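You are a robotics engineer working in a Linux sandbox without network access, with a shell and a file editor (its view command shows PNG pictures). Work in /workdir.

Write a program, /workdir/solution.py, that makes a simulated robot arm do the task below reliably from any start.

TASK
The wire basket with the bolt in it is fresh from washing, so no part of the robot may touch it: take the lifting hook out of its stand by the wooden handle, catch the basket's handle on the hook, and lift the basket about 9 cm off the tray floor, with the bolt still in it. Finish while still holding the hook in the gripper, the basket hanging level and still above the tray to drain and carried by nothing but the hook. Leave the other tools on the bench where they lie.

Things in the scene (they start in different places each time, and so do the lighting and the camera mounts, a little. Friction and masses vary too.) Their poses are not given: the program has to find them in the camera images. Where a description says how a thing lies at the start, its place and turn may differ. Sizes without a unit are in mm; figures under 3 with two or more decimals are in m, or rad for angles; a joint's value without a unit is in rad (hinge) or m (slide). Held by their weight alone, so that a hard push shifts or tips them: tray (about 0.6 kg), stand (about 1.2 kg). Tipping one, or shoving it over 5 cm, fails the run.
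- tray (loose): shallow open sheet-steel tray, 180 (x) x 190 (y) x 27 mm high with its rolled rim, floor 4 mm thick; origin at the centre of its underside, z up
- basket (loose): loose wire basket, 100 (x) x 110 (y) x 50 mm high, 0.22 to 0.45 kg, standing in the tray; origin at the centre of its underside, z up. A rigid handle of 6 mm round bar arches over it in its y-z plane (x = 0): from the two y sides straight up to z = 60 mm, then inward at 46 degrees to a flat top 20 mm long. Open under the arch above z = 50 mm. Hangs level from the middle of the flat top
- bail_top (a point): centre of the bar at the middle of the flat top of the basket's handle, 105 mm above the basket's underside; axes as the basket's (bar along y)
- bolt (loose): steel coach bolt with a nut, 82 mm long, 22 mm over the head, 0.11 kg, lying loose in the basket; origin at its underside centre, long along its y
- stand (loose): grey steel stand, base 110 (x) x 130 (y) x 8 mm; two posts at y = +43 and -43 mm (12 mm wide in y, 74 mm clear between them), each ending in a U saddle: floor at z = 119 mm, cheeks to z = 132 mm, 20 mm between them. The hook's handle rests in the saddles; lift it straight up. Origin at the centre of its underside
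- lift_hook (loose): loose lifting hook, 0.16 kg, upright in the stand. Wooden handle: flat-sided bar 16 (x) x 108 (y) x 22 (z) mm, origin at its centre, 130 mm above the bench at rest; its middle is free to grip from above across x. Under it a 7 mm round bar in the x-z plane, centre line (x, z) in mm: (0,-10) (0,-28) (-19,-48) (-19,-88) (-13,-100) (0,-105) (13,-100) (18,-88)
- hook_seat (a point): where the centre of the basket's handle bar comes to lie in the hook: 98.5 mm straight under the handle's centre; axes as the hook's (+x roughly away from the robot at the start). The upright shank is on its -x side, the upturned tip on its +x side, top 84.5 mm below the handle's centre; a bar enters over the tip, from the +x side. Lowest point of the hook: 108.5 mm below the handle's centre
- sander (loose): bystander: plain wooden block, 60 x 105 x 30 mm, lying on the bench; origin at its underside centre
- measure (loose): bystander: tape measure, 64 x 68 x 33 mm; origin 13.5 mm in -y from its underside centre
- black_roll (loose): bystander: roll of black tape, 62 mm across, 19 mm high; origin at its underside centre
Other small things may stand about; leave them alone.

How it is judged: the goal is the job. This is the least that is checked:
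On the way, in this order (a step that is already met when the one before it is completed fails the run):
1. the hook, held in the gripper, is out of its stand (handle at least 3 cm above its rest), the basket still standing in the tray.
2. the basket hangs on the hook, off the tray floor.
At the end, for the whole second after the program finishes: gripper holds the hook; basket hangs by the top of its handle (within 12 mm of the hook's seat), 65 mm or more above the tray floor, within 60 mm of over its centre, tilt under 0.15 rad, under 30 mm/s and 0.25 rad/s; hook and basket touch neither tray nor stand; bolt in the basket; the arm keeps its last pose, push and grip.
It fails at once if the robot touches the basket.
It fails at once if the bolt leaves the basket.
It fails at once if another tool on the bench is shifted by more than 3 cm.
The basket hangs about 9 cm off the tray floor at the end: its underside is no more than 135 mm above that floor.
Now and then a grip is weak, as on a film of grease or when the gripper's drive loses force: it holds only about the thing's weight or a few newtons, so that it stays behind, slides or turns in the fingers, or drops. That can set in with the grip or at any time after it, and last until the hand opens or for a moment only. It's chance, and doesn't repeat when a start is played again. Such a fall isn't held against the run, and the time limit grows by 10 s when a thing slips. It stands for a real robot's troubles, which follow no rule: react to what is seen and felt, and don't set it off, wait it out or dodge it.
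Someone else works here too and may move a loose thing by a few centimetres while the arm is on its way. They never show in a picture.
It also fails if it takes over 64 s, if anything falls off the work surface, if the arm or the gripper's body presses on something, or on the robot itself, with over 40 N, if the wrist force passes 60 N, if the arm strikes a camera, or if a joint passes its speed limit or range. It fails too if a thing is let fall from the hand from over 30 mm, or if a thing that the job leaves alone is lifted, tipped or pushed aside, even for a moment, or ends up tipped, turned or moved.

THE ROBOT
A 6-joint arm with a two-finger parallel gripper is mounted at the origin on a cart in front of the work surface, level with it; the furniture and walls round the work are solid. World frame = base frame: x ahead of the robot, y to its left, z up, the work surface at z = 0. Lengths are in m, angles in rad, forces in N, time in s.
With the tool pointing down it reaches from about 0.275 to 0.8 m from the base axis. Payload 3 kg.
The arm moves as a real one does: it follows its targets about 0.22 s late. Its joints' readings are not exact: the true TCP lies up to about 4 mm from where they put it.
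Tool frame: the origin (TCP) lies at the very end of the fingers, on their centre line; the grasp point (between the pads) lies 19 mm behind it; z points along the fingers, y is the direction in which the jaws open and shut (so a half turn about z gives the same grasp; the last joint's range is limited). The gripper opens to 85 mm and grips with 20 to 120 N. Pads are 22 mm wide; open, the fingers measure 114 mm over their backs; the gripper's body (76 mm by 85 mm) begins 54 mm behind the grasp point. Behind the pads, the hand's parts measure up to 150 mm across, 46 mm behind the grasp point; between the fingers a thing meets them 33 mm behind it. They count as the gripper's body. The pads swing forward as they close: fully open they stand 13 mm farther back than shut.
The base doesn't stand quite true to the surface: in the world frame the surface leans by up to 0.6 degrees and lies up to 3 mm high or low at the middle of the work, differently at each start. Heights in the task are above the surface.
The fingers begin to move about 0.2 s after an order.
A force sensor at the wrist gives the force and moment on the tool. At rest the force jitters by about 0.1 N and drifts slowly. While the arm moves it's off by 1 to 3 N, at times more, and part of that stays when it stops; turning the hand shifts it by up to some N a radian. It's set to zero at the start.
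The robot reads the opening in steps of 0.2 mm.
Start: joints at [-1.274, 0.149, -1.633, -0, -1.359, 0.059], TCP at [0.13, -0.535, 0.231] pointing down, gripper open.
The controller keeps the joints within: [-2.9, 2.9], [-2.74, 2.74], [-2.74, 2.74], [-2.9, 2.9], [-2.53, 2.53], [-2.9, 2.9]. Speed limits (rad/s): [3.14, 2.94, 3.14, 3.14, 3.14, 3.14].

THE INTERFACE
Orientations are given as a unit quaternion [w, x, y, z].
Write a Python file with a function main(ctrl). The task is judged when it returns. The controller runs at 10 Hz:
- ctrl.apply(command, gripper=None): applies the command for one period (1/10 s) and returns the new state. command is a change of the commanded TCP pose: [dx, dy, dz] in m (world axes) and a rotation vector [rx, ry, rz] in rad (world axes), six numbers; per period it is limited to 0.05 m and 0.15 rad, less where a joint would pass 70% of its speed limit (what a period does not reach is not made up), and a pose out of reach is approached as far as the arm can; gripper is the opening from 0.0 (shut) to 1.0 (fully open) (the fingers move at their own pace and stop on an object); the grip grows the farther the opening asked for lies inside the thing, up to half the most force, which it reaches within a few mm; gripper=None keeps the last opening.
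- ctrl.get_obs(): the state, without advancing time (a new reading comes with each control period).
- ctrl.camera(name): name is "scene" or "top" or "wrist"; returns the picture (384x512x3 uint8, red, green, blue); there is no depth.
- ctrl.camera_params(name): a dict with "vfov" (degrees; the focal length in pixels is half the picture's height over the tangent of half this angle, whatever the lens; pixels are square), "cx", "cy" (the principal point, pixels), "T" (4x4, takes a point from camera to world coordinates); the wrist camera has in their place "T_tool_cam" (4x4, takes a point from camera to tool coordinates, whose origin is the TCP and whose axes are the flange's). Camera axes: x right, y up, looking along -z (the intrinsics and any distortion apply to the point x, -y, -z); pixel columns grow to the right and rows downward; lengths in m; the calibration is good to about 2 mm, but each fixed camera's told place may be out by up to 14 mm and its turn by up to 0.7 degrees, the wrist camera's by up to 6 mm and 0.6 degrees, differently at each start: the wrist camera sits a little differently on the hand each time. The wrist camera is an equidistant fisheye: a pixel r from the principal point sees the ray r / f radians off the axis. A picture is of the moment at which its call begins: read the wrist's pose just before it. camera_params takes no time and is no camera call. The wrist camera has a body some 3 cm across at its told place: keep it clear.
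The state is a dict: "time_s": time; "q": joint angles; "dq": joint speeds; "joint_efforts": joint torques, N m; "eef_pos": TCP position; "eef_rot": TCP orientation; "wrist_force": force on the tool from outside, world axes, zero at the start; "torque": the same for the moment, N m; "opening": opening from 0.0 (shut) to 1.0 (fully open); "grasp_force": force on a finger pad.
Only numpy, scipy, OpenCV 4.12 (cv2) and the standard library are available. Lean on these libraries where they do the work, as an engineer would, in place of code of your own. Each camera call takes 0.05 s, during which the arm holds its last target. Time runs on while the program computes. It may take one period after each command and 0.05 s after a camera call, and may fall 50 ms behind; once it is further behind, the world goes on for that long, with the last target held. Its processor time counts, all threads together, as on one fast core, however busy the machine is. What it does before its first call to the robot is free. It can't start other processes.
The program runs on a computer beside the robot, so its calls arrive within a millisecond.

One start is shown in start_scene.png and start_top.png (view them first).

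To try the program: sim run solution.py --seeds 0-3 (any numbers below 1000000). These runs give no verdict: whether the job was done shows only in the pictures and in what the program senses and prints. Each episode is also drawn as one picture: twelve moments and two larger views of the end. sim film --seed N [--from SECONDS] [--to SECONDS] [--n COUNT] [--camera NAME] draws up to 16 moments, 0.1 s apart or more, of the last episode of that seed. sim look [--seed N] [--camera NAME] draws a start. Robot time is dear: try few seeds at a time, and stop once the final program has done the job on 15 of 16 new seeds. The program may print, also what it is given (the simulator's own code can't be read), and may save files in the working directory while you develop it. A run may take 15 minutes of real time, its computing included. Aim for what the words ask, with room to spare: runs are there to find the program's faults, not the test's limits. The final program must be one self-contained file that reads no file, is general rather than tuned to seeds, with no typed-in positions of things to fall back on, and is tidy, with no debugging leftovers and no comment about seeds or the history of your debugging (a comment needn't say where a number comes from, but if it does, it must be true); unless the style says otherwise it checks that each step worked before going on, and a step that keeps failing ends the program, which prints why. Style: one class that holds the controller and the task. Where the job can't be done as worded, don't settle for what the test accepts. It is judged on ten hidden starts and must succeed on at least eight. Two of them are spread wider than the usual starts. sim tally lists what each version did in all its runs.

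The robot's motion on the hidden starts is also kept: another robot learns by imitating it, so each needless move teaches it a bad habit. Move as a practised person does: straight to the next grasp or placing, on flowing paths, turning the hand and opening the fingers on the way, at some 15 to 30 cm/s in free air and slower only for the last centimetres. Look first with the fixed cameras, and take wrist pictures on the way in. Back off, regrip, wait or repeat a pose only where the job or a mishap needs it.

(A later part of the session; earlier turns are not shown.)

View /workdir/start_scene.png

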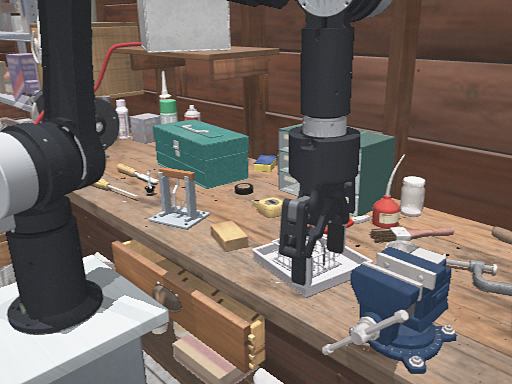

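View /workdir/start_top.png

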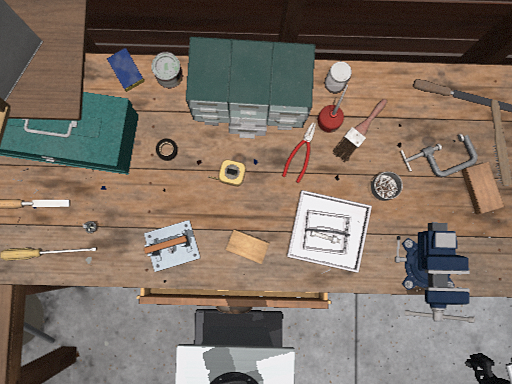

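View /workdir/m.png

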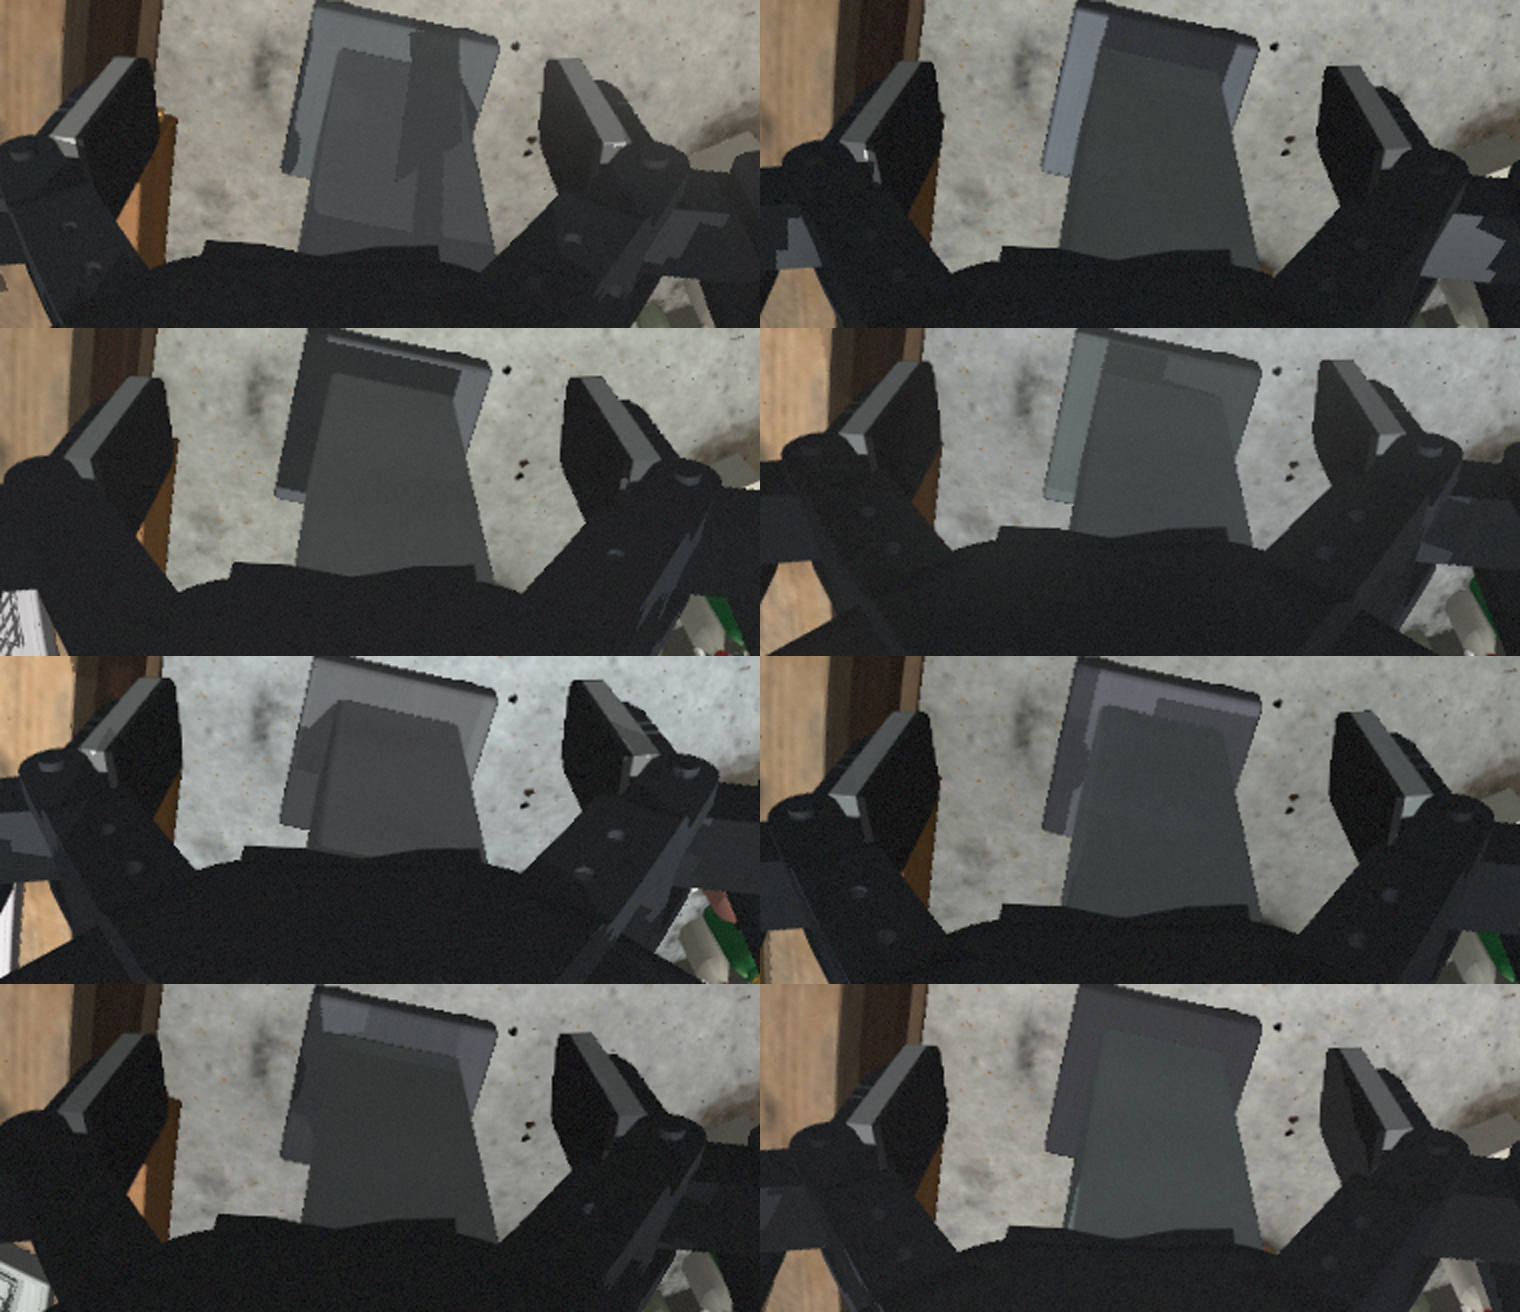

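```bash
cd /workdir; cat > dev/vision.py <<'E'
"""Take the lifting hook from its stand and lift the wire basket out of its tray with it.

The top camera finds stand and tray roughly. On the way in, models of the things are fitted to
wrist pictures, and the motion, a sum of overlapping smooth strokes, is corrected as it goes.
Lengths are in m, angles in rad, poses are 4x4 matrices.
"""
from collections import namedtuple
from functools import cached_property
from itertools import product

import cv2
import numpy as np
from scipy.optimize import least_squares
from scipy.spatial.transform import Rotation

# A box with rounded edges; `sign` is +1 if it is warmer in colour than its surroundings.
Box = namedtuple("Box", "size centre rounding sign")
# Sample points along lines of a model: `kind` is "outline", "dark bar" or "light bar".
Lines = namedtuple("Lines", "points tangents radius kind box", defaults=[None])
# A fitted pose, the share of the model's visible points found there, and their number.
Fit = namedtuple("Fit", "pose share count")

HANDLE = Box((0.016, 0.108, 0.022), (0, 0, 0), 0.003, 1)
STAND_BASE = Box((0.110, 0.130, 0.008), (0, 0, 0.004), 0.001, -1)
TRAY = Box((0.180, 0.190, 0.027), (0, 0, 0.0135), 0.003, -1)
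HANDLE_REST = 0.130
TRAY_FLOOR = 0.004
SEAT_DROP = 0.0985
HOOK_BAR = np.array([(0, 0, -10), (0, 0, -28), (-19, 0, -48), (-19, 0, -88), (-13, 0, -100),
                     (0, 0, -105), (13, 0, -100), (18, 0, -88)]) / 1000
BAIL_TOP = 0.105
BAIL = np.array([(0, -53.5, 60), (0, -10, 105), (0, 10, 105), (0, 53.5, 60)]) / 1000
RIM = np.array([(48, 53, 48), (-48, 53, 48), (-48, -53, 48), (48, -53, 48), (48, 53, 48)]) / 1000


# ---------------------------------------------------------------- geometry

def pose(position, yaw=0.0):
    T = np.eye(4)
    T[:2, :2] = [[np.cos(yaw), -np.sin(yaw)], [np.sin(yaw), np.cos(yaw)]]
    T[:3, 3] = position
    return T


def twist(six):
    """The pose given by a shift and a rotation vector."""
    T = pose(six[:3])
    T[:3, :3] = cv2.Rodrigues(np.array(six[3:], float))[0]
    return T


def transform(T, points):
    return np.asarray(points) @ T[:3, :3].T + T[:3, 3]


def yaw_of(T):
    return np.arctan2(T[1, 0], T[0, 0])


def wrap(angle):
    return (angle + np.pi) % (2 * np.pi) - np.pi


def corners(size, centre):
    return np.array(list(product((-0.5, 0.5), repeat=3))) * size + centre


def sample_segments(segments, spacing):
    """Evenly spaced points on the segments, and the segments' directions there."""
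    points, tangents = [], []
    for a, b in np.array(list(segments), float):
        length = np.linalg.norm(b - a)
        n = max(4, round(length / spacing))
        points.append(a + np.outer((np.arange(n) + 0.5) / n, b - a))
        tangents.append(np.tile((b - a) / length, (n, 1)))
    return np.vstack(points), np.vstack(tangents)


def bar(path, radius, kind):
    return Lines(*sample_segments(zip(path[:-1], path[1:]), 0.005), radius, kind)


def outline(box, T, view, spacing=0.005):
    """The edges that bound a box, at pose T, in a view."""
    eye = transform(np.linalg.inv(T), view.T[:3, 3]) - box.centre
    half = np.array(box.size) / 2 - box.rounding
    segments = []
    for axis, si, sj in product(range(3), (-1, 1), (-1, 1)):
        i, j = (axis + 1) % 3, (axis + 2) % 3
        if (si * eye[i] > half[i]) != (sj * eye[j] > half[j]):
            ends = np.zeros((2, 3))
            ends[:, i], ends[:, j], ends[:, axis] = si, sj, (-1, 1)
            segments.append(ends * half + box.centre)
    return Lines(*sample_segments(segments, spacing), box.rounding, "outline", box)


BAIL_LINES = bar(BAIL, 0.003, "dark bar")
RIM_LINES = bar(RIM, 0.002, "light bar")


# ---------------------------------------------------------------- vision

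def sample(image, pixels):
    """Values of an image at a 2-D array of pixel positions; zero outside it."""
    return cv2.remap(image, pixels.astype(np.float32), None, cv2.INTER_LINEAR)


class View:
    """A picture, the camera that took it, and which of its pixels are not hidden by the hand."""

    def __init__(self, image, params, T, fisheye=False):
        self.rgb = image.astype(np.float32)
        self.T, self.fisheye = T, fisheye
        self.focal = image.shape[0] / 2 / np.tan(np.radians(params["vfov"]) / 2)
        self.centre = np.array([params["cx"], params["cy"]])
        self.clear = np.ones(image.shape[:2], np.float32)

    @cached_property
    def light(self):
        """Log brightness, so that contrasts are ratios."""
        return np.log(cv2.cvtColor(self.rgb, cv2.COLOR_RGB2GRAY) + 15)

    @cached_property
    def warmth(self):
        """Near 0 on steel, more on the bench, most on the hook's handle, in light or shade."""
        red, _, blue = cv2.split(self.rgb)
        return (red - blue) / (red + blue + 15)

    @cached_property
    def steel(self):
        return np.clip((0.14 - np.abs(self.warmth + 0.01)) / 0.06, 0, 1)

    def project(self, points):
        p = (np.asarray(points) - self.T[:3, 3]) @ (self.T[:3, :3] * [1, -1, -1])
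        if self.fisheye:
            r = np.sqrt(p[..., 0] ** 2 + p[..., 1] ** 2 + 1e-18)
            scale = np.arctan2(r, p[..., 2]) / r
        else:
            scale = 1 / p[..., 2]
        return self.centre + p[..., :2] * (self.focal * scale)[..., None]

    def pixels_per_metre(self, points):
        return self.focal / np.linalg.norm(points - self.T[:3, 3], axis=-1)

    def hide(self, points, margin=3):
        """Mark what lies behind the convex hull of the points as hidden."""
        hull = cv2.convexHull(np.round(self.project(points)).astype(np.int32))
        cv2.fillConvexPoly(self.clear, hull, 0)
        cv2.polylines(self.clear, [hull], True, 0, 2 * margin)


class Plan:
    """A grid over part of the bench, on which rectangles are searched for in a view."""

    CELL = 0.004

    def __init__(self, view, low, high, yaws):
        self.view, self.yaws = view, yaws
        self.xy = np.dstack(np.mgrid[low[0]:high[0]:self.CELL, low[1]:high[1]:self.CELL])

    def contrast(self, feature, z, size, margin):
        """For each yaw and place: a rectangle's mean feature at height z less its border's."""
        pixels = self.view.project(np.dstack([self.xy, np.full(self.xy.shape[:2], z)]))
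        clear = sample(self.view.clear, pixels)
        layers = np.dstack([sample(feature, pixels) * clear, clear])
        radius = int((np.hypot(*size[:2]) / 2 + 1.5 * margin) / self.CELL) + 1
        offsets = np.dstack(np.mgrid[-radius:radius + 1, -radius:radius + 1]) * self.CELL
        scores = []
        for yaw in self.yaws:
            beyond = (np.abs(offsets @ pose(0, yaw)[:2, :2]) - np.array(size[:2]) / 2).max(-1)
            inner, outer = (np.clip((m - beyond) / self.CELL + 0.5, 0, 1) for m in (0, margin))
            a, b = (cv2.filter2D(layers, -1, k / k.sum(), borderType=cv2.BORDER_CONSTANT)
                    for k in (inner, outer - inner))
            seen = np.clip(np.minimum(a[..., 1], b[..., 1]) / 0.6, 0, 1)
            scores.append(seen * (a[..., 0] / (a[..., 1] + 0.01) - b[..., 0] / (b[..., 1] + 0.01)))
        return np.array(scores)

    def best(self, scores, z, least):
        k, i, j = np.unravel_index(scores.argmax(), scores.shape)
        return pose([*self.xy[i, j], z], self.yaws[k]) if scores[k, i, j] > least else None

    def tray(self):
        return self.best(self.contrast(self.view.steel, 0.024, TRAY.size, 0.012), 0, 0.45)

    def stand(self):
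        return self.best(self.contrast(self.view.steel, 0.008, STAND_BASE.size, 0.012), 0, 0.45)

    def hook(self):
        """The wooden handle, at its resting height over the stand's steel base."""
        wood = np.clip(self.view.warmth / 0.4, 0, 1)
        handle = self.contrast(wood, HANDLE_REST + 0.008, HANDLE.size, 0.008)
        base = self.contrast(self.view.steel, 0.008, STAND_BASE.size, 0.012)
        return self.best(handle / 2 + np.minimum(handle, base) / 2, HANDLE_REST, 0.3)


def match_lines(view, T, lines, reach):
    """Search across each visible model point, up to `reach` pixels, for its line in the picture.

    Returns rows of model point (3), pixel found (2), line normal (2) and a weight.
    """
    world = transform(T, lines.points)
    pixels = view.project(world)
    along = view.project(transform(T, lines.points + 1e-4 * lines.tangents)) - pixels
    normals = along[:, ::-1] * [1, -1] / np.linalg.norm(along, axis=1, keepdims=True)
    radius = lines.radius * view.pixels_per_metre(world)[:, None]
    steps = np.arange(-reach, reach + 0.1, 0.25)

    def profile(image, shift):
        return sample(image, pixels[:, None] + (steps + shift)[..., None] * normals[:, None])

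    if lines.kind == "outline":
        outward = pixels - view.project(transform(T, lines.box.centre))
        normals *= np.sign((outward * normals).sum(1, keepdims=True))
        image = view.warmth * (lines.box.sign / 0.1) if lines.box.sign else view.light / -0.3
        response = profile(image, radius - 1.2) - profile(image, radius + 1.2)
        visible = profile(view.clear, radius)
    else:
        sign, flank = (1 / 0.3, radius + 1.5) if lines.kind == "dark bar" else (-1 / 0.1, radius)
        core = (profile(view.light, -0.4 * radius) + profile(view.light, 0.4 * radius)) / 2
        left, right = (sign * (profile(view.light, s * flank) - core) for s in (-1, 1))
        response = np.sqrt(np.maximum(left, 0) * np.maximum(right, 0))
        visible = profile(view.clear, 0 * radius)
    response = np.maximum(response, 0) * (visible > 0.99)
    peak = (response * (1 - 0.4 * (steps / reach) ** 2)).argmax(1)
    height = response[np.arange(len(peak)), peak]
    crest = np.maximum(response - 0.6 * height[:, None], 0)
    crest *= np.abs(steps - steps[peak, None]) < 3
    found = pixels + normals * (crest @ steps / (crest.sum(1) + 1e-9))[:, None]
    rows = np.column_stack([lines.points, found, normals, np.clip(2 * height - 0.6, 0, 1)])
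    return rows[visible[:, len(steps) // 2] > 0.99]


def fit_pose(view, T, model, spread, reaches=(8, 4, 3)):
    """Refine pose T so that the model's lines lie on the picture's.

    `spread` is how far each of the six freedoms, in the model's own axes, is expected to move.
    """
    spread, x = np.array(spread), np.zeros(6)

    def misses(x):
        pixels = view.project(transform(T @ twist(x * spread), rows[:, :3]))
        return ((pixels - rows[:, 3:5]) * rows[:, 5:7]).sum(1)

    for reach in reaches:
        rows = np.vstack([match_lines(view, T @ twist(x * spread), m, reach) for m in model])
        if len(rows) < 10:
            return Fit(T, 0.0, 0)
        x = least_squares(lambda x: np.r_[misses(x) * rows[:, 7], 0.5 * x], x, loss="soft_l1",
                          f_scale=reach / 8, ftol=1e-3, max_nfev=12).x
    found = (np.abs(misses(x)) < 1.2) & (rows[:, 7] > 0.2)
    return Fit(T @ twist(x * spread), found.mean(), found.sum())


def search_basket(view, tray):
    """The basket's rough pose in the tray: first by its dark handle, then also by its rim."""
    scale = view.pixels_per_metre(transform(tray, [0, 0, 0.08]))

    def ridges(operation, width):
        size = 2 * int(width * scale / 2) + 3
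        return cv2.morphologyEx(view.light, operation, np.ones((size, size), np.uint8))

    dark = cv2.GaussianBlur(ridges(cv2.MORPH_BLACKHAT, 0.016), (0, 0), 0.0015 * scale)
    light = cv2.GaussianBlur(np.minimum(ridges(cv2.MORPH_TOPHAT, 0.004) / 0.2, 1), (0, 0), 0.8)

    def score(feature, points, T, shifts):
        pixels = view.project(transform(T, points) + (shifts @ T[:3, :3].T)[:, None])
        clear = sample(view.clear, pixels)
        return (sample(feature, pixels) * clear).mean(1) / (clear.mean(1) + 0.15)

    def best(centre, xs, ys, yaws, terms):
        shifts = np.array(list(product(xs, ys, [0])))
        turned = [centre @ pose(0, yaw) for yaw in yaws]
        scores = np.array([sum(score(*term, T, shifts) for term in terms) for T in turned])
        k, i = np.unravel_index(scores.argmax(), scores.shape)
        return turned[k] @ pose(shifts[i])

    handle, rim = (dark, BAIL_LINES.points[::2]), (light, RIM_LINES.points[::2])
    rough = best(tray @ pose([0, 0, TRAY_FLOOR]), np.linspace(-0.04, 0.04, 41),
                 np.linspace(-0.03, 0.03, 7), np.linspace(-0.6, 0.6, 25), [handle])
    return best(rough, np.linspace(-0.003, 0.003, 5), np.linspace(-0.03, 0.03, 41),
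                np.linspace(-0.075, 0.075, 7), [handle, rim])


def calibrate_wrist(view):
    """The wrist camera's pose on the tool, from the open fingers in a view in tool axes."""
    model = []
    for side in (-1, 1):
        edges = np.array([[(7, 42.5, -13), (-7, 42.5, -13)], [(-11, 42.5, -18), (-11, 42.5, -32)],
                          [(11, 43.5, -15), (11, 48.5, -15)]]) * [1, side, 1] / 1000
        pad = Box(None, (0, side * 0.046, -0.03), 0, 0)
        model.append(Lines(*sample_segments(edges, 0.001), 0, "outline", pad))
    fit = fit_pose(view, np.eye(4), model, [0.004] * 3 + [1e-4] * 3, (18, 8, 4, 3))
    return fit
E
cat > dev/draw.py <<'E'
from vision import *
def draw(view,items,z=2):
    im=cv2.resize(view.rgb[...,::-1]*(0.7+0.3*view.clear[...,None])+30*(1-view.clear[...,None])*[1,0,0],None,fx=z,fy=z,interpolation=cv2.INTER_CUBIC).clip(0,255).astype(np.uint8)
    for T,model in items:
        for m in model:
            for p in view.project(transform(T,m.points)): cv2.circle(im,tuple(np.round(((p+.5)*z-.5)*8).astype(int).tolist()),8,(0,0,255) if m.kind!='outline' else (0,255,0),-1,cv2.LINE_AA,3)
    return im
def tool(o):
    T=pose(o['eef_pos']);T[:3,:3]=Rotation.from_quat(o['eef_rot'],scalar_first=True).as_matrix();return T
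def sh(f): return '%s yaw %.3f rp %s sh %.2f n %d'%((f.pose[:3,3]*1000).round(1),yaw_of(f.pose),f.pose[2,:2].round(3),f.share,f.count)
def grid(ims,n):
    ims=list(ims)
    while len(ims)%n: ims.append(ims[0]*0)
    return np.vstack([np.hstack(ims[i:i+n]) for i in range(0,len(ims),n)])
np.set_printoptions(suppress=True,precision=4,linewidth=200)
E
cat > dev/t2.py <<'E'
from draw import *
import pickle,time
cv2.setNumThreads(1)
P,tray,hook,log=pickle.load(open('../data/a_24908.pkl','rb'))
W=P['wrist'];ims=[]
for k,l in enumerate(open('../looksw.txt')):
    v=View(cv2.imread(l.split()[-1])[...,::-1].copy(),W,W['T_tool_cam'],True)
    f=calibrate_wrist(v);print(sh(f))
    if k==1: mount=np.linalg.inv(f.pose)@W['T_tool_cam']
for l in open('../looks.txt'):
    v=View(cv2.imread(l.split()[-1])[...,::-1].copy(),P['top'],P['top']['T'])
    p=Plan(v,(.22,-.52),(.8,.52),np.linspace(-.75,.75,21)); print(p.tray()[:2,3],p.hook()[:2,3],p.contrast(v.steel, 0.024, TRAY.size, 0.012).max())
for n,t,o,i in log:
    if n!='wrist': continue
    t0=time.process_time()
    v=View(i,W,tool(o)@mount,True)
    v.clear[345:]=0;v.clear[248:,:155]=0;v.clear[248:,338:]=0
    sp=[.01,.01,.005,.003,.003,.1]
    if t[0]=='h':
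        T=Plan(v,hook[:2,3]-.15,hook[:2,3]+.15,yaw_of(hook)+np.linspace(-.3,.3,9)).hook()
        if T is None: print(t,None);continue
        m=[outline(HANDLE,T,v)];f=fit_pose(v,T,m,sp)
        v.hide(transform(f.pose,corners(HANDLE.size,0)))
        S=T@pose([0,0,-.13]);m2=[outline(STAND_BASE,S,v)];g=fit_pose(v,S,m2,sp)
    else:
        T=Plan(v,tray[:2,3]-.19,tray[:2,3]+.19,yaw_of(tray)+np.linspace(-.3,.3,9)).tray()
        if T is None: print(t,None);continue
        m2=[outline(TRAY,T,v)];g=fit_pose(v,T,m2,sp)
        m=[BAIL_LINES,RIM_LINES];f=fit_pose(v,search_basket(v,g.pose),m,sp,(4,3))
    print(t,sh(f),'|',sh(g),round(time.process_time()-t0,3))
    if t in('h1','h2','b1','b2'): ims.append(draw(v,[(f.pose,m),(g.pose,m2)],3)[240:1000,330:1100])
cv2.imwrite('../m.png',grid(ims,2))
E
cd dev; python3 t2.py
```

View /workdir/m.png

```text
[-1.4 -4.  -1.8] yaw 0.000 rp [0. 0.] sh 0.88 n 58
[-4.5  1.1  0.2] yaw -0.000 rp [0. 0.] sh 0.80 n 53
[ 1.3  0.3 -3.4] yaw -0.000 rp [0. 0.] sh 0.83 n 55
[1.9 0.1 3.8] yaw -0.000 rp [0. 0.] sh 0.83 n 55
[4.7 1.5 1.7] yaw -0.000 rp [0. 0.] sh 0.79 n 52
[ 0.6  1.9 -5.2] yaw -0.000 rp [0. 0.] sh 0.82 n 54
[ 0.8 -1.6 -2.2] yaw -0.000 rp [0. 0.] sh 0.94 n 62
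[-4.6  1.9  1.3] yaw -0.000 rp [0. 0.] sh 0.80 n 53
[0.22  0.368] [ 0.396 -0.18 ] 0.5044775
[ 0.496 -0.192] [0.4  0.26] 0.5306679
[0.564 0.192] [ 0.512 -0.16 ] 0.61266243
[ 0.416 -0.148] [0.572 0.108] 0.60187453
[ 0.764 -0.064] [ 0.496 -0.26 ] 0.49698216
[ 0.44  -0.128] [0.448 0.188] 0.6927328
[0.496 0.084] [ 0.524 -0.164] 0.6032313
[0.228 0.396] [0.564 0.188] 0.5229326
[0.44  0.248] [ 0.428 -0.24 ] 0.54606086
[ 0.42  -0.068] [0.6 0.1] 0.62458974
[0.536 0.208] [ 0.412 -0.284] 0.60405695
[ 0.764 -0.092] [ 0.468 -0.272] 0.51012206
h1m [ 488.8 -195.1  130.9] yaw -0.346 rp [0. 0.] sh 0.58 n 15 | [ 486.3 -200.8   -5.4] yaw -0.356 rp [-0.  0.] sh 0.35 n 30 0.057
h1m [ 502.2 -160.2  124.6] yaw -0.357 rp [0.001 0.   ] sh 0.98 n 48 | [ 501.4 -159.3   -5. ] yaw -0.356 rp [-0.001  0.001] sh 0.98 n 94 0.055
h1m [ 501.7 -160.5  125.4] yaw -0.357 rp [0.001 0.   ] sh 0.98 n 55 | [ 501.  -159.5   -4.9] yaw -0.355 rp [-0.001  0.001] sh 0.98 n 95 0.059
h1m [ 501.4 -160.6  125.5] yaw -0.356 rp [0.001 0.   ] sh 1.00 n 56 | [ 500.8 -159.6   -4.6] yaw -0.356 rp [-0.001  0.001] sh 0.99 n 96 0.057
h1m [ 501.2 -160.7  125.6] yaw -0.355 rp [-0.  0.] sh 0.98 n 55 | [ 500.5 -159.8   -4.3] yaw -0.356 rp [-0.  0.] sh 1.00 n 97 0.055
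h1 [ 500.9 -161.   125.9] yaw -0.355 rp [0. 0.] sh 1.00 n 56 | [ 500.2 -160.    -3.9] yaw -0.356 rp [-0.  0.] sh 1.00 n 97 0.053
h2m [ 500.9 -161.   125.9] yaw -0.354 rp [-0.  0.] sh 1.00 n 56 | [ 500.2 -160.1   -3.9] yaw -0.355 rp [-0.  0.] sh 1.00 n 97 0.053
h2m [ 501.  -161.   125.5] yaw -0.354 rp [-0.001  0.   ] sh 1.00 n 56 | [ 500.3 -160.1   -4.1] yaw -0.355 rp [-0.  0.] sh 1.00 n 97 0.053
h2m [ 501.  -161.1  125.8] yaw -0.355 rp [-0.  0.] sh 0.98 n 55 | [ 500.4 -160.1   -4.4] yaw -0.355 rp [-0.001  0.001] sh 1.00 n 97 0.055
h2m [ 501.2 -161.2  126.3] yaw -0.354 rp [0. 0.] sh 0.98 n 55 | [ 500.5 -159.9   -4.3] yaw -0.355 rp [-0.001  0.001] sh 1.00 n 97 0.056
h2 [ 501.2 -161.2  126.7] yaw -0.354 rp [0.001 0.   ] sh 0.98 n 55 | [ 500.6 -159.9   -4.1] yaw -0.355 rp [-0.001  0.001] sh 1.00 n 97 0.056
h3m [ 501.2 -161.2  126.7] yaw -0.355 rp [ 0.001 -0.   ] sh 0.95 n 53 | [ 500.5 -159.9   -4. ] yaw -0.355 rp [-0.001  0.001] sh 1.00 n 97 0.055
h3m [ 501.  -161.   126.4] yaw -0.355 rp [-0.     0.001] sh 0.98 n 55 | [ 500.3 -159.9   -3.9] yaw -0.355 rp [-0.001  0.001] sh 0.99 n 96 0.054
h3m [ 501.1 -161.1  127. ] yaw -0.355 rp [0. 0.] sh 0.98 n 55 | [ 500.4 -160.    -3.6] yaw -0.355 rp [-0.001  0.001] sh 1.00 n 97 0.053
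h3m [ 500.9 -161.   126.3] yaw -0.355 rp [-0.  0.] sh 1.00 n 56 | [ 500.2 -160.1   -3.4] yaw -0.355 rp [-0.  0.] sh 1.00 n 97 0.054
h3m [ 500.8 -160.9  125.9] yaw -0.354 rp [-0.  0.] sh 1.00 n 56 | [ 500.1 -160.1   -3.4] yaw -0.356 rp [-0.     0.001] sh 1.00 n 97 0.056
h3 [ 500.7 -160.9  125.1] yaw -0.355 rp [-0.  0.] sh 1.00 n 56 | [ 500.  -160.2   -3.7] yaw -0.356 rp [-0.  0.] sh 1.00 n 97 0.057
b1m [545.8 154.2  -3.2] yaw -0.273 rp [0.023 0.   ] sh 0.46 n 51 | [547.5 170.5  -3.5] yaw -0.245 rp [ 0. -0.] sh 0.59 n 57 0.057
b1m [538.3 136.9   9.4] yaw -0.282 rp [ 0.001 -0.006] sh 0.55 n 60 | [545.8 180.7  13. ] yaw -0.244 rp [-0.003 -0.02 ] sh 0.99 n 150 0.058
b1m [546.1 169.6  17.2] yaw -0.271 rp [-0.    -0.008] sh 0.65 n 71 | [545.8 182.6  12.4] yaw -0.245 rp [-0.001 -0.024] sh 0.97 n 148 0.059
b1m [546.9 173.1  16.4] yaw -0.268 rp [ 0.002 -0.017] sh 0.59 n 65 | [545.9 183.4  12.4] yaw -0.245 rp [-0.    -0.019] sh 0.98 n 149 0.06
b1m [547.9 177.5  16.5] yaw -0.269 rp [0.001 0.   ] sh 0.69 n 76 | [545.6 183.1  12.9] yaw -0.244 rp [-0.001 -0.   ] sh 1.00 n 152 0.058
b1 [549.3 183.9  17.7] yaw -0.263 rp [0.    0.003] sh 0.74 n 81 | [545.5 183.   13.3] yaw -0.244 rp [-0.001  0.001] sh 1.00 n 144 0.058
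b2m [549.4 184.   17.5] yaw -0.262 rp [0.    0.002] sh 0.69 n 76 | [545.5 183.   13.3] yaw -0.244 rp [-0.001  0.001] sh 1.00 n 144 0.059
b2m [549.5 184.3  16.8] yaw -0.263 rp [-0.001  0.003] sh 0.76 n 84 | [545.6 183.2  12.9] yaw -0.244 rp [-0.001  0.001] sh 1.00 n 144 0.059
b2m [549.8 184.1  14.9] yaw -0.267 rp [0.003 0.002] sh 0.78 n 86 | [545.6 183.2  11.6] yaw -0.244 rp [-0.002  0.001] sh 1.00 n 140 0.058
b2m [550.  184.1  13.7] yaw -0.269 rp [0.002 0.005] sh 0.77 n 85 | [545.7 183.2  10.4] yaw -0.244 rp [-0.002  0.002] sh 1.00 n 135 0.061
b2 [550.1 184.4  12.9] yaw -0.270 rp [-0.001  0.006] sh 0.76 n 84 | [545.8 183.3   9.8] yaw -0.244 rp [-0.002  0.001] sh 1.00 n 131 0.059
```

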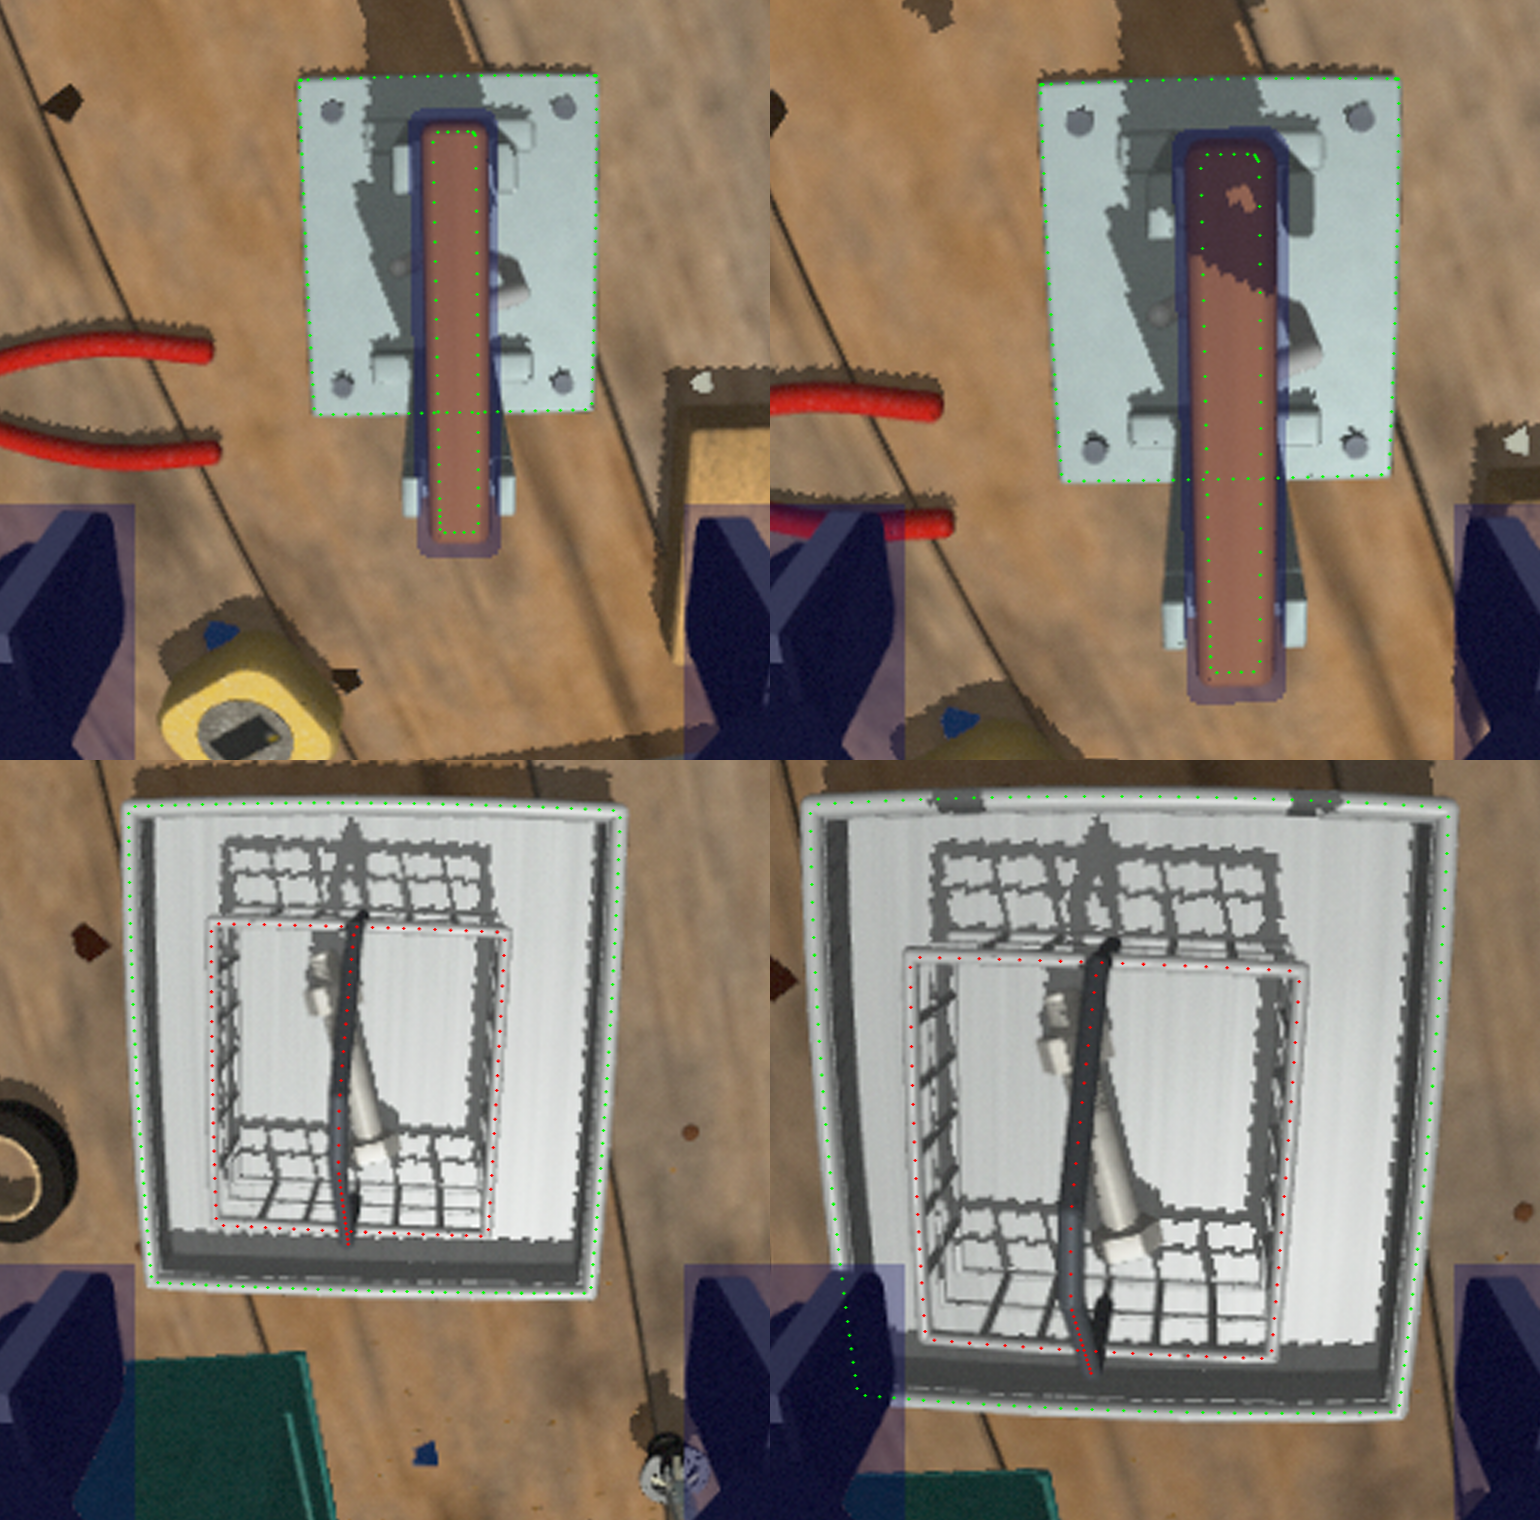

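```bash
cd /workdir/dev; python3 - <<'E'
s=open('vision.py').read()
s=s.replace("Box((0.180, 0.190, 0.027), (0, 0, 0.0135), 0.003, -1)","Box((0.188, 0.198, 0.008), (0, 0, 0.023), 0.003, -1)")
s=s.replace("53.5","55").replace("(48, 53, 48), (-48, 53, 48), (-48, -53, 48), (48, -53, 48), (48, 53, 48)","(50, 55, 49), (-50, 55, 49), (-50, -55, 49), (50, -55, 49), (50, 55, 49)")
s=s.replace('bar(RIM, 0.002,','bar(RIM, 0.0022,')
s=s.replace("np.clip((0.14 - np.abs(self.warmth + 0.01)) / 0.06, 0, 1)","np.clip((0.21 - np.abs(self.warmth + 0.04)) / 0.07, 0, 1)")
s=s.replace("""        return self.best(self.contrast(self.view.steel, 0.024, TRAY.size, 0.012), 0, 0.45)
""","""        \"\"\"The fitted tray: the first of the likeliest steel squares that has its outline.\"\"\"
        scores = self.contrast(self.view.steel, TRAY.centre[2], TRAY.size, 0.012)
        for _ in range(6):
            T = self.best(scores, 0, 0.45)
            if T is None:
                break
            fit = fit_pose(self.view, T, [outline(TRAY, T, self.view, 0.008)], RESTING)
            if fit.share > 0.7 and fit.count > 35:
                return fit.pose
            scores[:, np.linalg.norm(self.xy - T[:2, 3], axis=-1) < 0.08] = 0
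        return None
""")
s=s.replace("""    return best(rough, np.linspace(-0.003, 0.003, 5), np.linspace(-0.03, 0.03, 41),
""","""    rough = rough @ pose([0, transform(np.linalg.inv(rough), tray[:3, 3])[1], 0])
    return best(rough, np.linspace(-0.0045, 0.0045, 7), np.linspace(-0.039, 0.039, 53),
""")
s=s.replace("""

# ---------------------------------------------------------------- geometry""","""# Expected error of a first guess at a resting thing's pose: shift and rotation vector.
RESTING = (0.01, 0.01, 0.005, 0.003, 0.003, 0.1)


# ---------------------------------------------------------------- geometry""")
open('vision.py','w').write(s)
E
python3 t2.py | grep -v '^h'
sed -i 's/^    return fit$/    return np.linalg.inv(fit.pose) @ view.T if fit.share > 0.5 else view.T/' vision.py
cat > task.py <<'E'


# ---------------------------------------------------------------- motion

PERIOD = 0.1
TRAVEL_SPEED = 0.28
GRASP_DEPTH = 0.021
CARRY_HEIGHT = 0.265
STANDOFF = 0.040
UNDER_BAIL = 0.029


class Stroke:
    """A straight move by `change` (x, y, z, yaw) that gathers and loses speed smoothly."""

    def __init__(self, start, change, speed, ramp):
        self.start, self.change, self.ramp = start, change, ramp
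        self.cruise = max(np.linalg.norm(change[:3]) / speed, abs(change[3]) / 1.0, 0.6 * ramp)
        self.end = start + self.cruise + ramp

    def remaining(self, time):
        def ramped(t):
            u = np.clip(t / self.ramp, 0, 1)
            return self.ramp * (u ** 3 - u ** 4 / 2) + max(t - self.ramp, 0)

        t = time - self.start
        return self.change * (1 - (ramped(t) - ramped(t - self.cruise)) / self.cruise)


class Failure(Exception):
    """The job cannot be carried on."""


class BasketLift:
    def __init__(self, ctrl):
        self.ctrl = ctrl
        self.obs = ctrl.get_obs()
        self.sent = np.r_[self.obs["eef_pos"], yaw_of(self.tool)]
        self.goal = self.sent.copy()
        self.strokes = []
        self.gripper = 1.0
        self.lens = ctrl.camera_params("wrist")
        self.mount = self.lens["T_tool_cam"]
        self.held = None
        self.basket = None
        self.turn = -np.pi / 2

    @property
    def now(self):
        return self.obs["time_s"]

    @property
    def tool(self):
        T = pose(self.obs["eef_pos"])
        T[:3, :3] = Rotation.from_quat(self.obs["eef_rot"], scalar_first=True).as_matrix()
        return T

    def head_for(self, goal, speed=TRAVEL_SPEED, ramp=0.4):
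        stroke = Stroke(self.now, goal - self.goal, speed, ramp)
        self.strokes.append(stroke)
        self.goal = np.array(goal)
        return stroke

    def step(self):
        self.strokes = [s for s in self.strokes if s.end > self.now]
        target = self.goal - sum(s.remaining(self.now + PERIOD) for s in self.strokes)
        change = target - self.sent
        change /= max(1, np.linalg.norm(change[:3]) / 0.048, abs(change[3]) / 0.12)
        self.obs = self.ctrl.apply([*change[:3], 0, 0, change[3]], self.gripper)
        self.sent += change

    def wrist_view(self):
        tool, opening = self.tool, self.obs["opening"]
        view = View(self.ctrl.camera("wrist"), self.lens, tool @ self.mount, fisheye=True)
        self.obs = self.ctrl.get_obs()
        view.tool = tool
        gap = 0.0425 * opening
        tip = -0.013 * opening ** 2
        for side in (-1, 1):
            view.hide(transform(tool, corners((0.022, 0.012, 0.04), (0, side * (gap + 0.006), tip - 0.02))))
            view.hide(transform(tool, corners((0.036, 0.05, 0.04), (0, side * (gap + 0.02), tip - 0.055))))
        view.hide(transform(tool, corners((0.076, 0.15, 0.01), (0, 0, -0.085))))
        return view

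    def move(self, aim, speed=TRAVEL_SPEED, ramp=0.4, lead=0.0, watch=None):
        end = self.head_for(aim(), speed, ramp).end
        while self.now + PERIOD / 2 < end - lead:
            view = self.wrist_view() if watch else None
            self.step()
            if watch:
                watch(view)
                self.head_for(aim(), 0.15, 0.3)

    def hand_for(self, hook, offset=(0, 0, 0)):
        """The hand's (x, y, z, yaw) that has the handle's centre at `offset` in frame `hook`."""
        level = pose(hook[:3, 3], yaw_of(hook)) @ pose(offset)
        tcp = [0, 0, -GRASP_DEPTH] if self.held is None else np.linalg.inv(self.held)[:3, 3]
        return np.r_[transform(level, tcp), yaw_of(hook) + self.turn]

    def near(self, view, T, reach):
        return Plan(view, T[:2, 3] - reach, T[:2, 3] + reach, yaw_of(T) + np.linspace(-0.3, 0.3, 9))

    def watch_hook(self, view):
        if np.linalg.norm(view.tool[:2, 3] - self.hook[:2, 3]) > 0.16:
            return
        T = self.near(view, self.hook, 0.15).hook()
        if T is not None:
            fit = fit_pose(view, T, [outline(HANDLE, T, view)], RESTING)
            print("hook", self.now, sh(fit))
            if fit.share > 0.8 and fit.count > 45:
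                self.hook = fit.pose

    def watch_grip(self, view):
        T = view.tool @ self.held
        fit = fit_pose(view, T, [outline(HANDLE, T, view, 0.002)], (0.002, 0.005, 0.005, 0.001, 0.001, 0.01))
        print("held", self.now, sh(fit._replace(pose=np.linalg.inv(T) @ fit.pose)), self.obs["wrist_force"].round(2), round(self.obs["grasp_force"], 1))

    def watch_basket(self, view):
        self.watch_grip(view)
        if np.linalg.norm(view.tool[:2, 3] - self.tray[:2, 3]) > 0.13:
            return
        T = view.tool @ self.held
        view.hide(transform(T, corners(HANDLE.size, 0)))
        view.hide(transform(T, HOOK_BAR), 8)
        tray = self.near(view, self.tray, 0.19).tray()
        if tray is not None:
            fit = fit_pose(view, search_basket(view, tray), [BAIL_LINES, RIM_LINES], RESTING, (4, 3))
            print("   basket", self.now, sh(fit), tray[:3, 3])
            if fit.share > 0.6 and fit.count > 40:
                self.tray, self.basket = tray, fit.pose

    def run(self):
        self.mount = calibrate_wrist(View(self.ctrl.camera("wrist"), self.lens, self.mount, True))
        params = self.ctrl.camera_params("top")
        top = View(self.ctrl.camera("top"), params, params["T"])
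        plan = Plan(top, (0.22, -0.52), (0.8, 0.52), np.linspace(-0.75, 0.75, 21))
        self.hook, self.tray = plan.hook(), plan.tray()
        self.basket = search_basket(top, self.tray)
        print(self.hook[:3, 3], self.tray[:3, 3], self.basket[:3, 3], yaw_of(self.basket))
        self.step()
        self.move(lambda: self.hand_for(self.hook, (0, 0, 0.13)), ramp=0.6, lead=0.55, watch=self.watch_hook)
        self.gripper = 0.7
        self.move(lambda: self.hand_for(self.hook), 0.15, 0.6, lead=-0.1, watch=self.watch_hook)
        self.gripper = 0.0
        for _ in range(20):
            self.step()
            if self.obs["grasp_force"] > 20:
                break
        held = np.linalg.inv(self.tool) @ pose(self.hook[:3, 3], yaw_of(self.tool) - self.turn)
        held[1, 3] = 0
        self.held = held
        print(held)
        self.move(lambda: self.hand_for(self.hook, (0, 0, 0.135)), 0.2, lead=0.25, watch=self.watch_grip)
        low = BAIL_TOP + SEAT_DROP - UNDER_BAIL
        self.move(lambda: self.hand_for(self.basket, (-STANDOFF, 0, CARRY_HEIGHT)), ramp=0.6, lead=0.2, watch=self.watch_basket)
        self.move(lambda: self.hand_for(self.basket, (-STANDOFF, 0, low)), 0.15, lead=0.15, watch=self.watch_basket)
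        self.move(lambda: self.hand_for(self.basket, (0, 0, low)), 0.08, lead=0.1, watch=self.watch_basket)
        self.move(lambda: self.hand_for(self.basket, (0, 0, low + UNDER_BAIL + 0.012)), 0.035, lead=0.4, watch=self.watch_grip)
        self.move(lambda: self.hand_for(self.basket, (0, 0, low + UNDER_BAIL + 0.09)), 0.1, watch=self.watch_grip)
        self.move(lambda: self.goal, lead=-2, watch=self.watch_grip)


def main(ctrl):
    cv2.setNumThreads(1)
    BasketLift(ctrl).run()
E
cat > rec.py <<'E'

def sh(f): return '%s yaw %.3f rp %s sh %.2f n %d'%((f.pose[:3,3]*1000).round(1),yaw_of(f.pose),f.pose[2,:2].round(3),f.share,f.count)
_main=main
def main(ctrl):
    import pickle,time,io,contextlib,traceback
    np.set_printoptions(suppress=True,precision=4,linewidth=200)
    P={n:ctrl.camera_params(n) for n in ['scene','top','wrist']};log=[];cmds=[]
    class R:
        def get_obs(s): return ctrl.get_obs()
        def camera_params(s,n): return ctrl.camera_params(n)
        def camera(s,n):
            o=ctrl.get_obs();i=ctrl.camera(n);log.append((n,o,i));return i
        def apply(s,c,gripper=None):
            o=ctrl.apply(c,gripper);cmds.append((c,gripper,o));return o
    r=R();buf=io.StringIO()
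    with contextlib.redirect_stdout(buf):
        try:_main(r)
        except Exception: print(traceback.format_exc())
    name='/workdir/data/r%04d'%(abs(P['top']['T'][0,3]*1e7)%10000)
    try:
        r.camera('scene');r.camera('top')
    except Exception: pass
    pickle.dump((P,log,cmds),open(name+'.pkl','wb'));open(name+'.txt','w').write(buf.getvalue())
    print(name,'\n'.join([l for l in buf.getvalue().splitlines() if not l.startswith('#')][-8:]))
E
cat vision.py task.py rec.py > run.py; cd ..; sim run dev/run.py --seeds 0-2
```

```text
[-1.4 -4.  -1.8] yaw 0.000 rp [0. 0.] sh 0.88 n 58
[-4.5  1.1  0.2] yaw -0.000 rp [0. 0.] sh 0.80 n 53
[ 1.3  0.3 -3.4] yaw -0.000 rp [0. 0.] sh 0.83 n 55
[1.9 0.1 3.8] yaw -0.000 rp [0. 0.] sh 0.83 n 55
[4.7 1.5 1.7] yaw -0.000 rp [0. 0.] sh 0.79 n 52
[ 0.6  1.9 -5.2] yaw -0.000 rp [0. 0.] sh 0.82 n 54
[ 0.8 -1.6 -2.2] yaw -0.000 rp [0. 0.] sh 0.94 n 62
[-4.6  1.9  1.3] yaw -0.000 rp [0. 0.] sh 0.80 n 53
[0.5312 0.1743] [ 0.396 -0.18 ] 0.6717744
[ 0.4934 -0.1881] [0.4  0.26] 0.78120226
[0.5619 0.19  ] [ 0.512 -0.16 ] 0.81195897
[ 0.4169 -0.1474] [0.572 0.108] 0.7226411
[0.4291 0.2057] [ 0.496 -0.26 ] 0.68919027
[ 0.4395 -0.1293] [0.448 0.188] 0.889375
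[0.4955 0.0835] [ 0.524 -0.164] 0.72267187
[ 0.431  -0.0538] [0.564 0.188] 0.7179432
[0.4397 0.238 ] [ 0.428 -0.24 ] 0.8166443
[ 0.42   -0.0664] [0.6 0.1] 0.8308089
[0.5355 0.2068] [ 0.412 -0.284] 0.7715384
[0.4322 0.1353] [ 0.468 -0.272] 0.65453446
b1m [545.7 154.7 -22.8] yaw -0.270 rp [ 0.029 -0.017] sh 0.54 n 62 | [551.7 189.2 -20.8] yaw -0.246 rp [0.001 0.001] sh 0.72 n 71 0.066
b1m [543.1 155.6  -4.4] yaw -0.271 rp [-0.002  0.038] sh 0.52 n 59 | [547.  186.2  -2.4] yaw -0.244 rp [-0.003  0.036] sh 0.94 n 146 0.064
b1m [548.7 177.8   0.8] yaw -0.269 rp [-0.003  0.02 ] sh 0.68 n 78 | [547.3 187.3  -2.7] yaw -0.243 rp [-0.003  0.019] sh 0.99 n 154 0.065
b1m [551.4 188.3   2.2] yaw -0.265 rp [-0.002  0.009] sh 0.66 n 75 | [547.5 187.5  -2.6] yaw -0.244 rp [-0.003  0.007] sh 1.00 n 156 0.064
b1m [549.9 182.    1.2] yaw -0.268 rp [-0.002  0.006] sh 0.66 n 75 | [547.3 187.1  -2.4] yaw -0.244 rp [-0.003  0.006] sh 1.00 n 156 0.063
b1 [550.2 182.9  -0.3] yaw -0.269 rp [-0.002  0.004] sh 0.59 n 67 | [547.2 186.4  -2.3] yaw -0.244 rp [-0.003  0.006] sh 1.00 n 148 0.062
b2m [550.3 183.2  -1.1] yaw -0.269 rp [-0.003  0.003] sh 0.55 n 63 | [547.2 186.4  -2.2] yaw -0.244 rp [-0.003  0.005] sh 1.00 n 148 0.064
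b2m [551.1 187.7   2.8] yaw -0.259 rp [-0.003  0.008] sh 0.64 n 73 | [547.3 186.5  -2.5] yaw -0.244 rp [-0.003  0.006] sh 1.00 n 148 0.065
b2m [551.1 187.3   2.5] yaw -0.263 rp [-0.004  0.009] sh 0.68 n 78 | [547.3 186.5  -2.7] yaw -0.244 rp [-0.004  0.006] sh 1.00 n 144 0.067
b2m [551.7 187.6   1.8] yaw -0.267 rp [-0.002  0.01 ] sh 0.72 n 82 | [547.5 186.6  -2.5] yaw -0.244 rp [-0.003  0.007] sh 1.00 n 139 0.066
b2 [551.8 187.7   2.1] yaw -0.268 rp [-0.004  0.009] sh 0.71 n 81 | [547.6 186.7  -2. ] yaw -0.244 rp [-0.004  0.006] sh 1.00 n 134 0.065
seed 0: ran (15.69 s, 0.59 s of it while the program computed)
  peaks (forces smoothed over 0.04 s; joint_speed as a share of its limit): {'wrist_N': 13.2, 'joint_speed': 0.28}
  printed:
    /workdir/data/r0681 held 13.2417 [2.3 0.1 0. ] yaw 0.002 rp [ 0. -0.] sh 0.02 n 1 [ 0.34 -0.11 -0.08] 0.0
    held 13.3917 [ 1.9  0.1 -0. ] yaw 0.002 rp [-0.  0.] sh 0.02 n 1 [ 0.45 -0.13 -0.06] 0.0
    held 13.5417 [2.3 0.2 0. ] yaw 0.002 rp [ 0. -0.] sh 0.02 n 1 [ 0.23 -0.18 -0.09] 0.0
    held 13.6917 [2.1 0.1 0. ] yaw 0.002 rp [ 0. -0.] sh 0.02 n 1 [ 0.41 -0.01 -0.  ] 0.0
    held 13.8417 [2.  0.3 0. ] yaw 0.002 rp [ 0. -0.] sh 0.02 n 1 [ 0.34 -0.14 -0.18] 0.0
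    held 13.9917 [ 1.8  0.1 -0. ] yaw 0.001 rp [-0.  0.] sh 0.02 n 1 [ 0.34 -0.18 -0.03] 0.0
    held 14.1417 [ 2.3 -0.4 -0.1] yaw 0.002 rp [ 0. -0.] sh 0.00 n 0 [ 0.36 -0.12 -0.25] 0.0
    held 14.2917 [2.2 0.1 0. ] yaw 0.002 rp [ 0. -0.] sh 0.06 n 3 [ 0.34  0.   -0.15] 0.0
seed 1: ran (17.07 s, 0.62 s of it while the program computed)
  peaks (forces smoothed over 0.04 s; joint_speed as a share of its limit): {'wrist_N': 18.96, 'joint_speed': 0.36}
  printed:
    /workdir/data/r3064 held 14.575 [ 0.4 -6.5 -4. ] yaw 0.012 rp [0. 0.] sh 0.76 n 37 [ 0.1   0.72 -7.09] 58.6
    held 14.725 [ 0.4 -6.4 -4.1] yaw 0.012 rp [0. 0.] sh 0.76 n 37 [-0.15  0.39 -7.07] 58.6
    held 14.875 [ 0.3 -6.3 -3.6] yaw 0.013 rp [0. 0.] sh 0.76 n 37 [ 0.04  0.06 -7.08] 58.6
    held 15.025 [ 0.4 -6.3 -3.5] yaw 0.012 rp [0. 0.] sh 0.76 n 37 [ 0.3  -0.   -7.07] 58.6
    held 15.175 [ 0.4 -6.4 -3.8] yaw 0.011 rp [0. 0.] sh 0.76 n 37 [ 0.2   0.4  -7.01] 58.6
    held 15.325 [ 0.4 -6.4 -4. ] yaw 0.011 rp [0. 0.] sh 0.76 n 37 [-0.04  0.4  -7.05] 58.6
    held 15.475 [ 0.4 -6.3 -3.7] yaw 0.012 rp [ 0. -0.] sh 0.76 n 37 [-0.07  0.07 -7.08] 58.6
    held 15.625 [ 0.4 -6.3 -3.6] yaw 0.012 rp [ 0. -0.] sh 0.76 n 37 [ 0.32  0.01 -7.18] 58.6
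seed 2: ran (15.71 s, 0.61 s of it while the program computed)
  peaks (forces smoothed over 0.04 s; joint_speed as a share of its limit): {'wrist_N': 11.84, 'joint_speed': 0.3}
  printed:
    /workdir/data/r4602 held 13.2583 [ 0.4 -4.1 -7.1] yaw -0.006 rp [0. 0.] sh 1.00 n 53 [ 0.12 -0.12 -5.1 ] 58.7
    held 13.4083 [ 0.5 -4.2 -7.9] yaw -0.007 rp [ 0. -0.] sh 1.00 n 53 [ 0.12 -0.32 -5.25] 58.7
    held 13.5583 [ 0.5 -3.8 -7.7] yaw -0.007 rp [0. 0.] sh 1.00 n 51 [ 0.15 -0.36 -5.17] 58.7
    held 13.7083 [ 0.5 -4.1 -7.5] yaw -0.008 rp [-0. -0.] sh 1.00 n 53 [ 0.12 -0.12 -5.13] 58.7
    held 13.8583 [ 0.4 -3.9 -7.4] yaw -0.006 rp [-0.  0.] sh 1.00 n 51 [ 0.17 -0.25 -5.2 ] 58.7
    held 14.0083 [ 0.5 -4.  -7.4] yaw -0.007 rp [-0.  0.] sh 1.00 n 52 [ 0.04 -0.36 -5.2 ] 58.7
    held 14.1583 [ 0.5 -3.9 -7.7] yaw -0.007 rp [-0.  0.] sh 1.00 n 51 [ 0.21 -0.32 -5.15] 58.7
    held 14.3083 [ 0.5 -4.2 -7.6] yaw -0.007 rp [-0. -0.] sh 1.00 n 53 [ 0.33 -0.2  -5.25] 58.7
seed 0 drawn, picture: /workdir/pics/film_6_0.png
seed 1 drawn, picture: /workdir/pics/film_6_1.png
seed 2 drawn, picture: /workdir/pics/film_6_2.png
3 run
```

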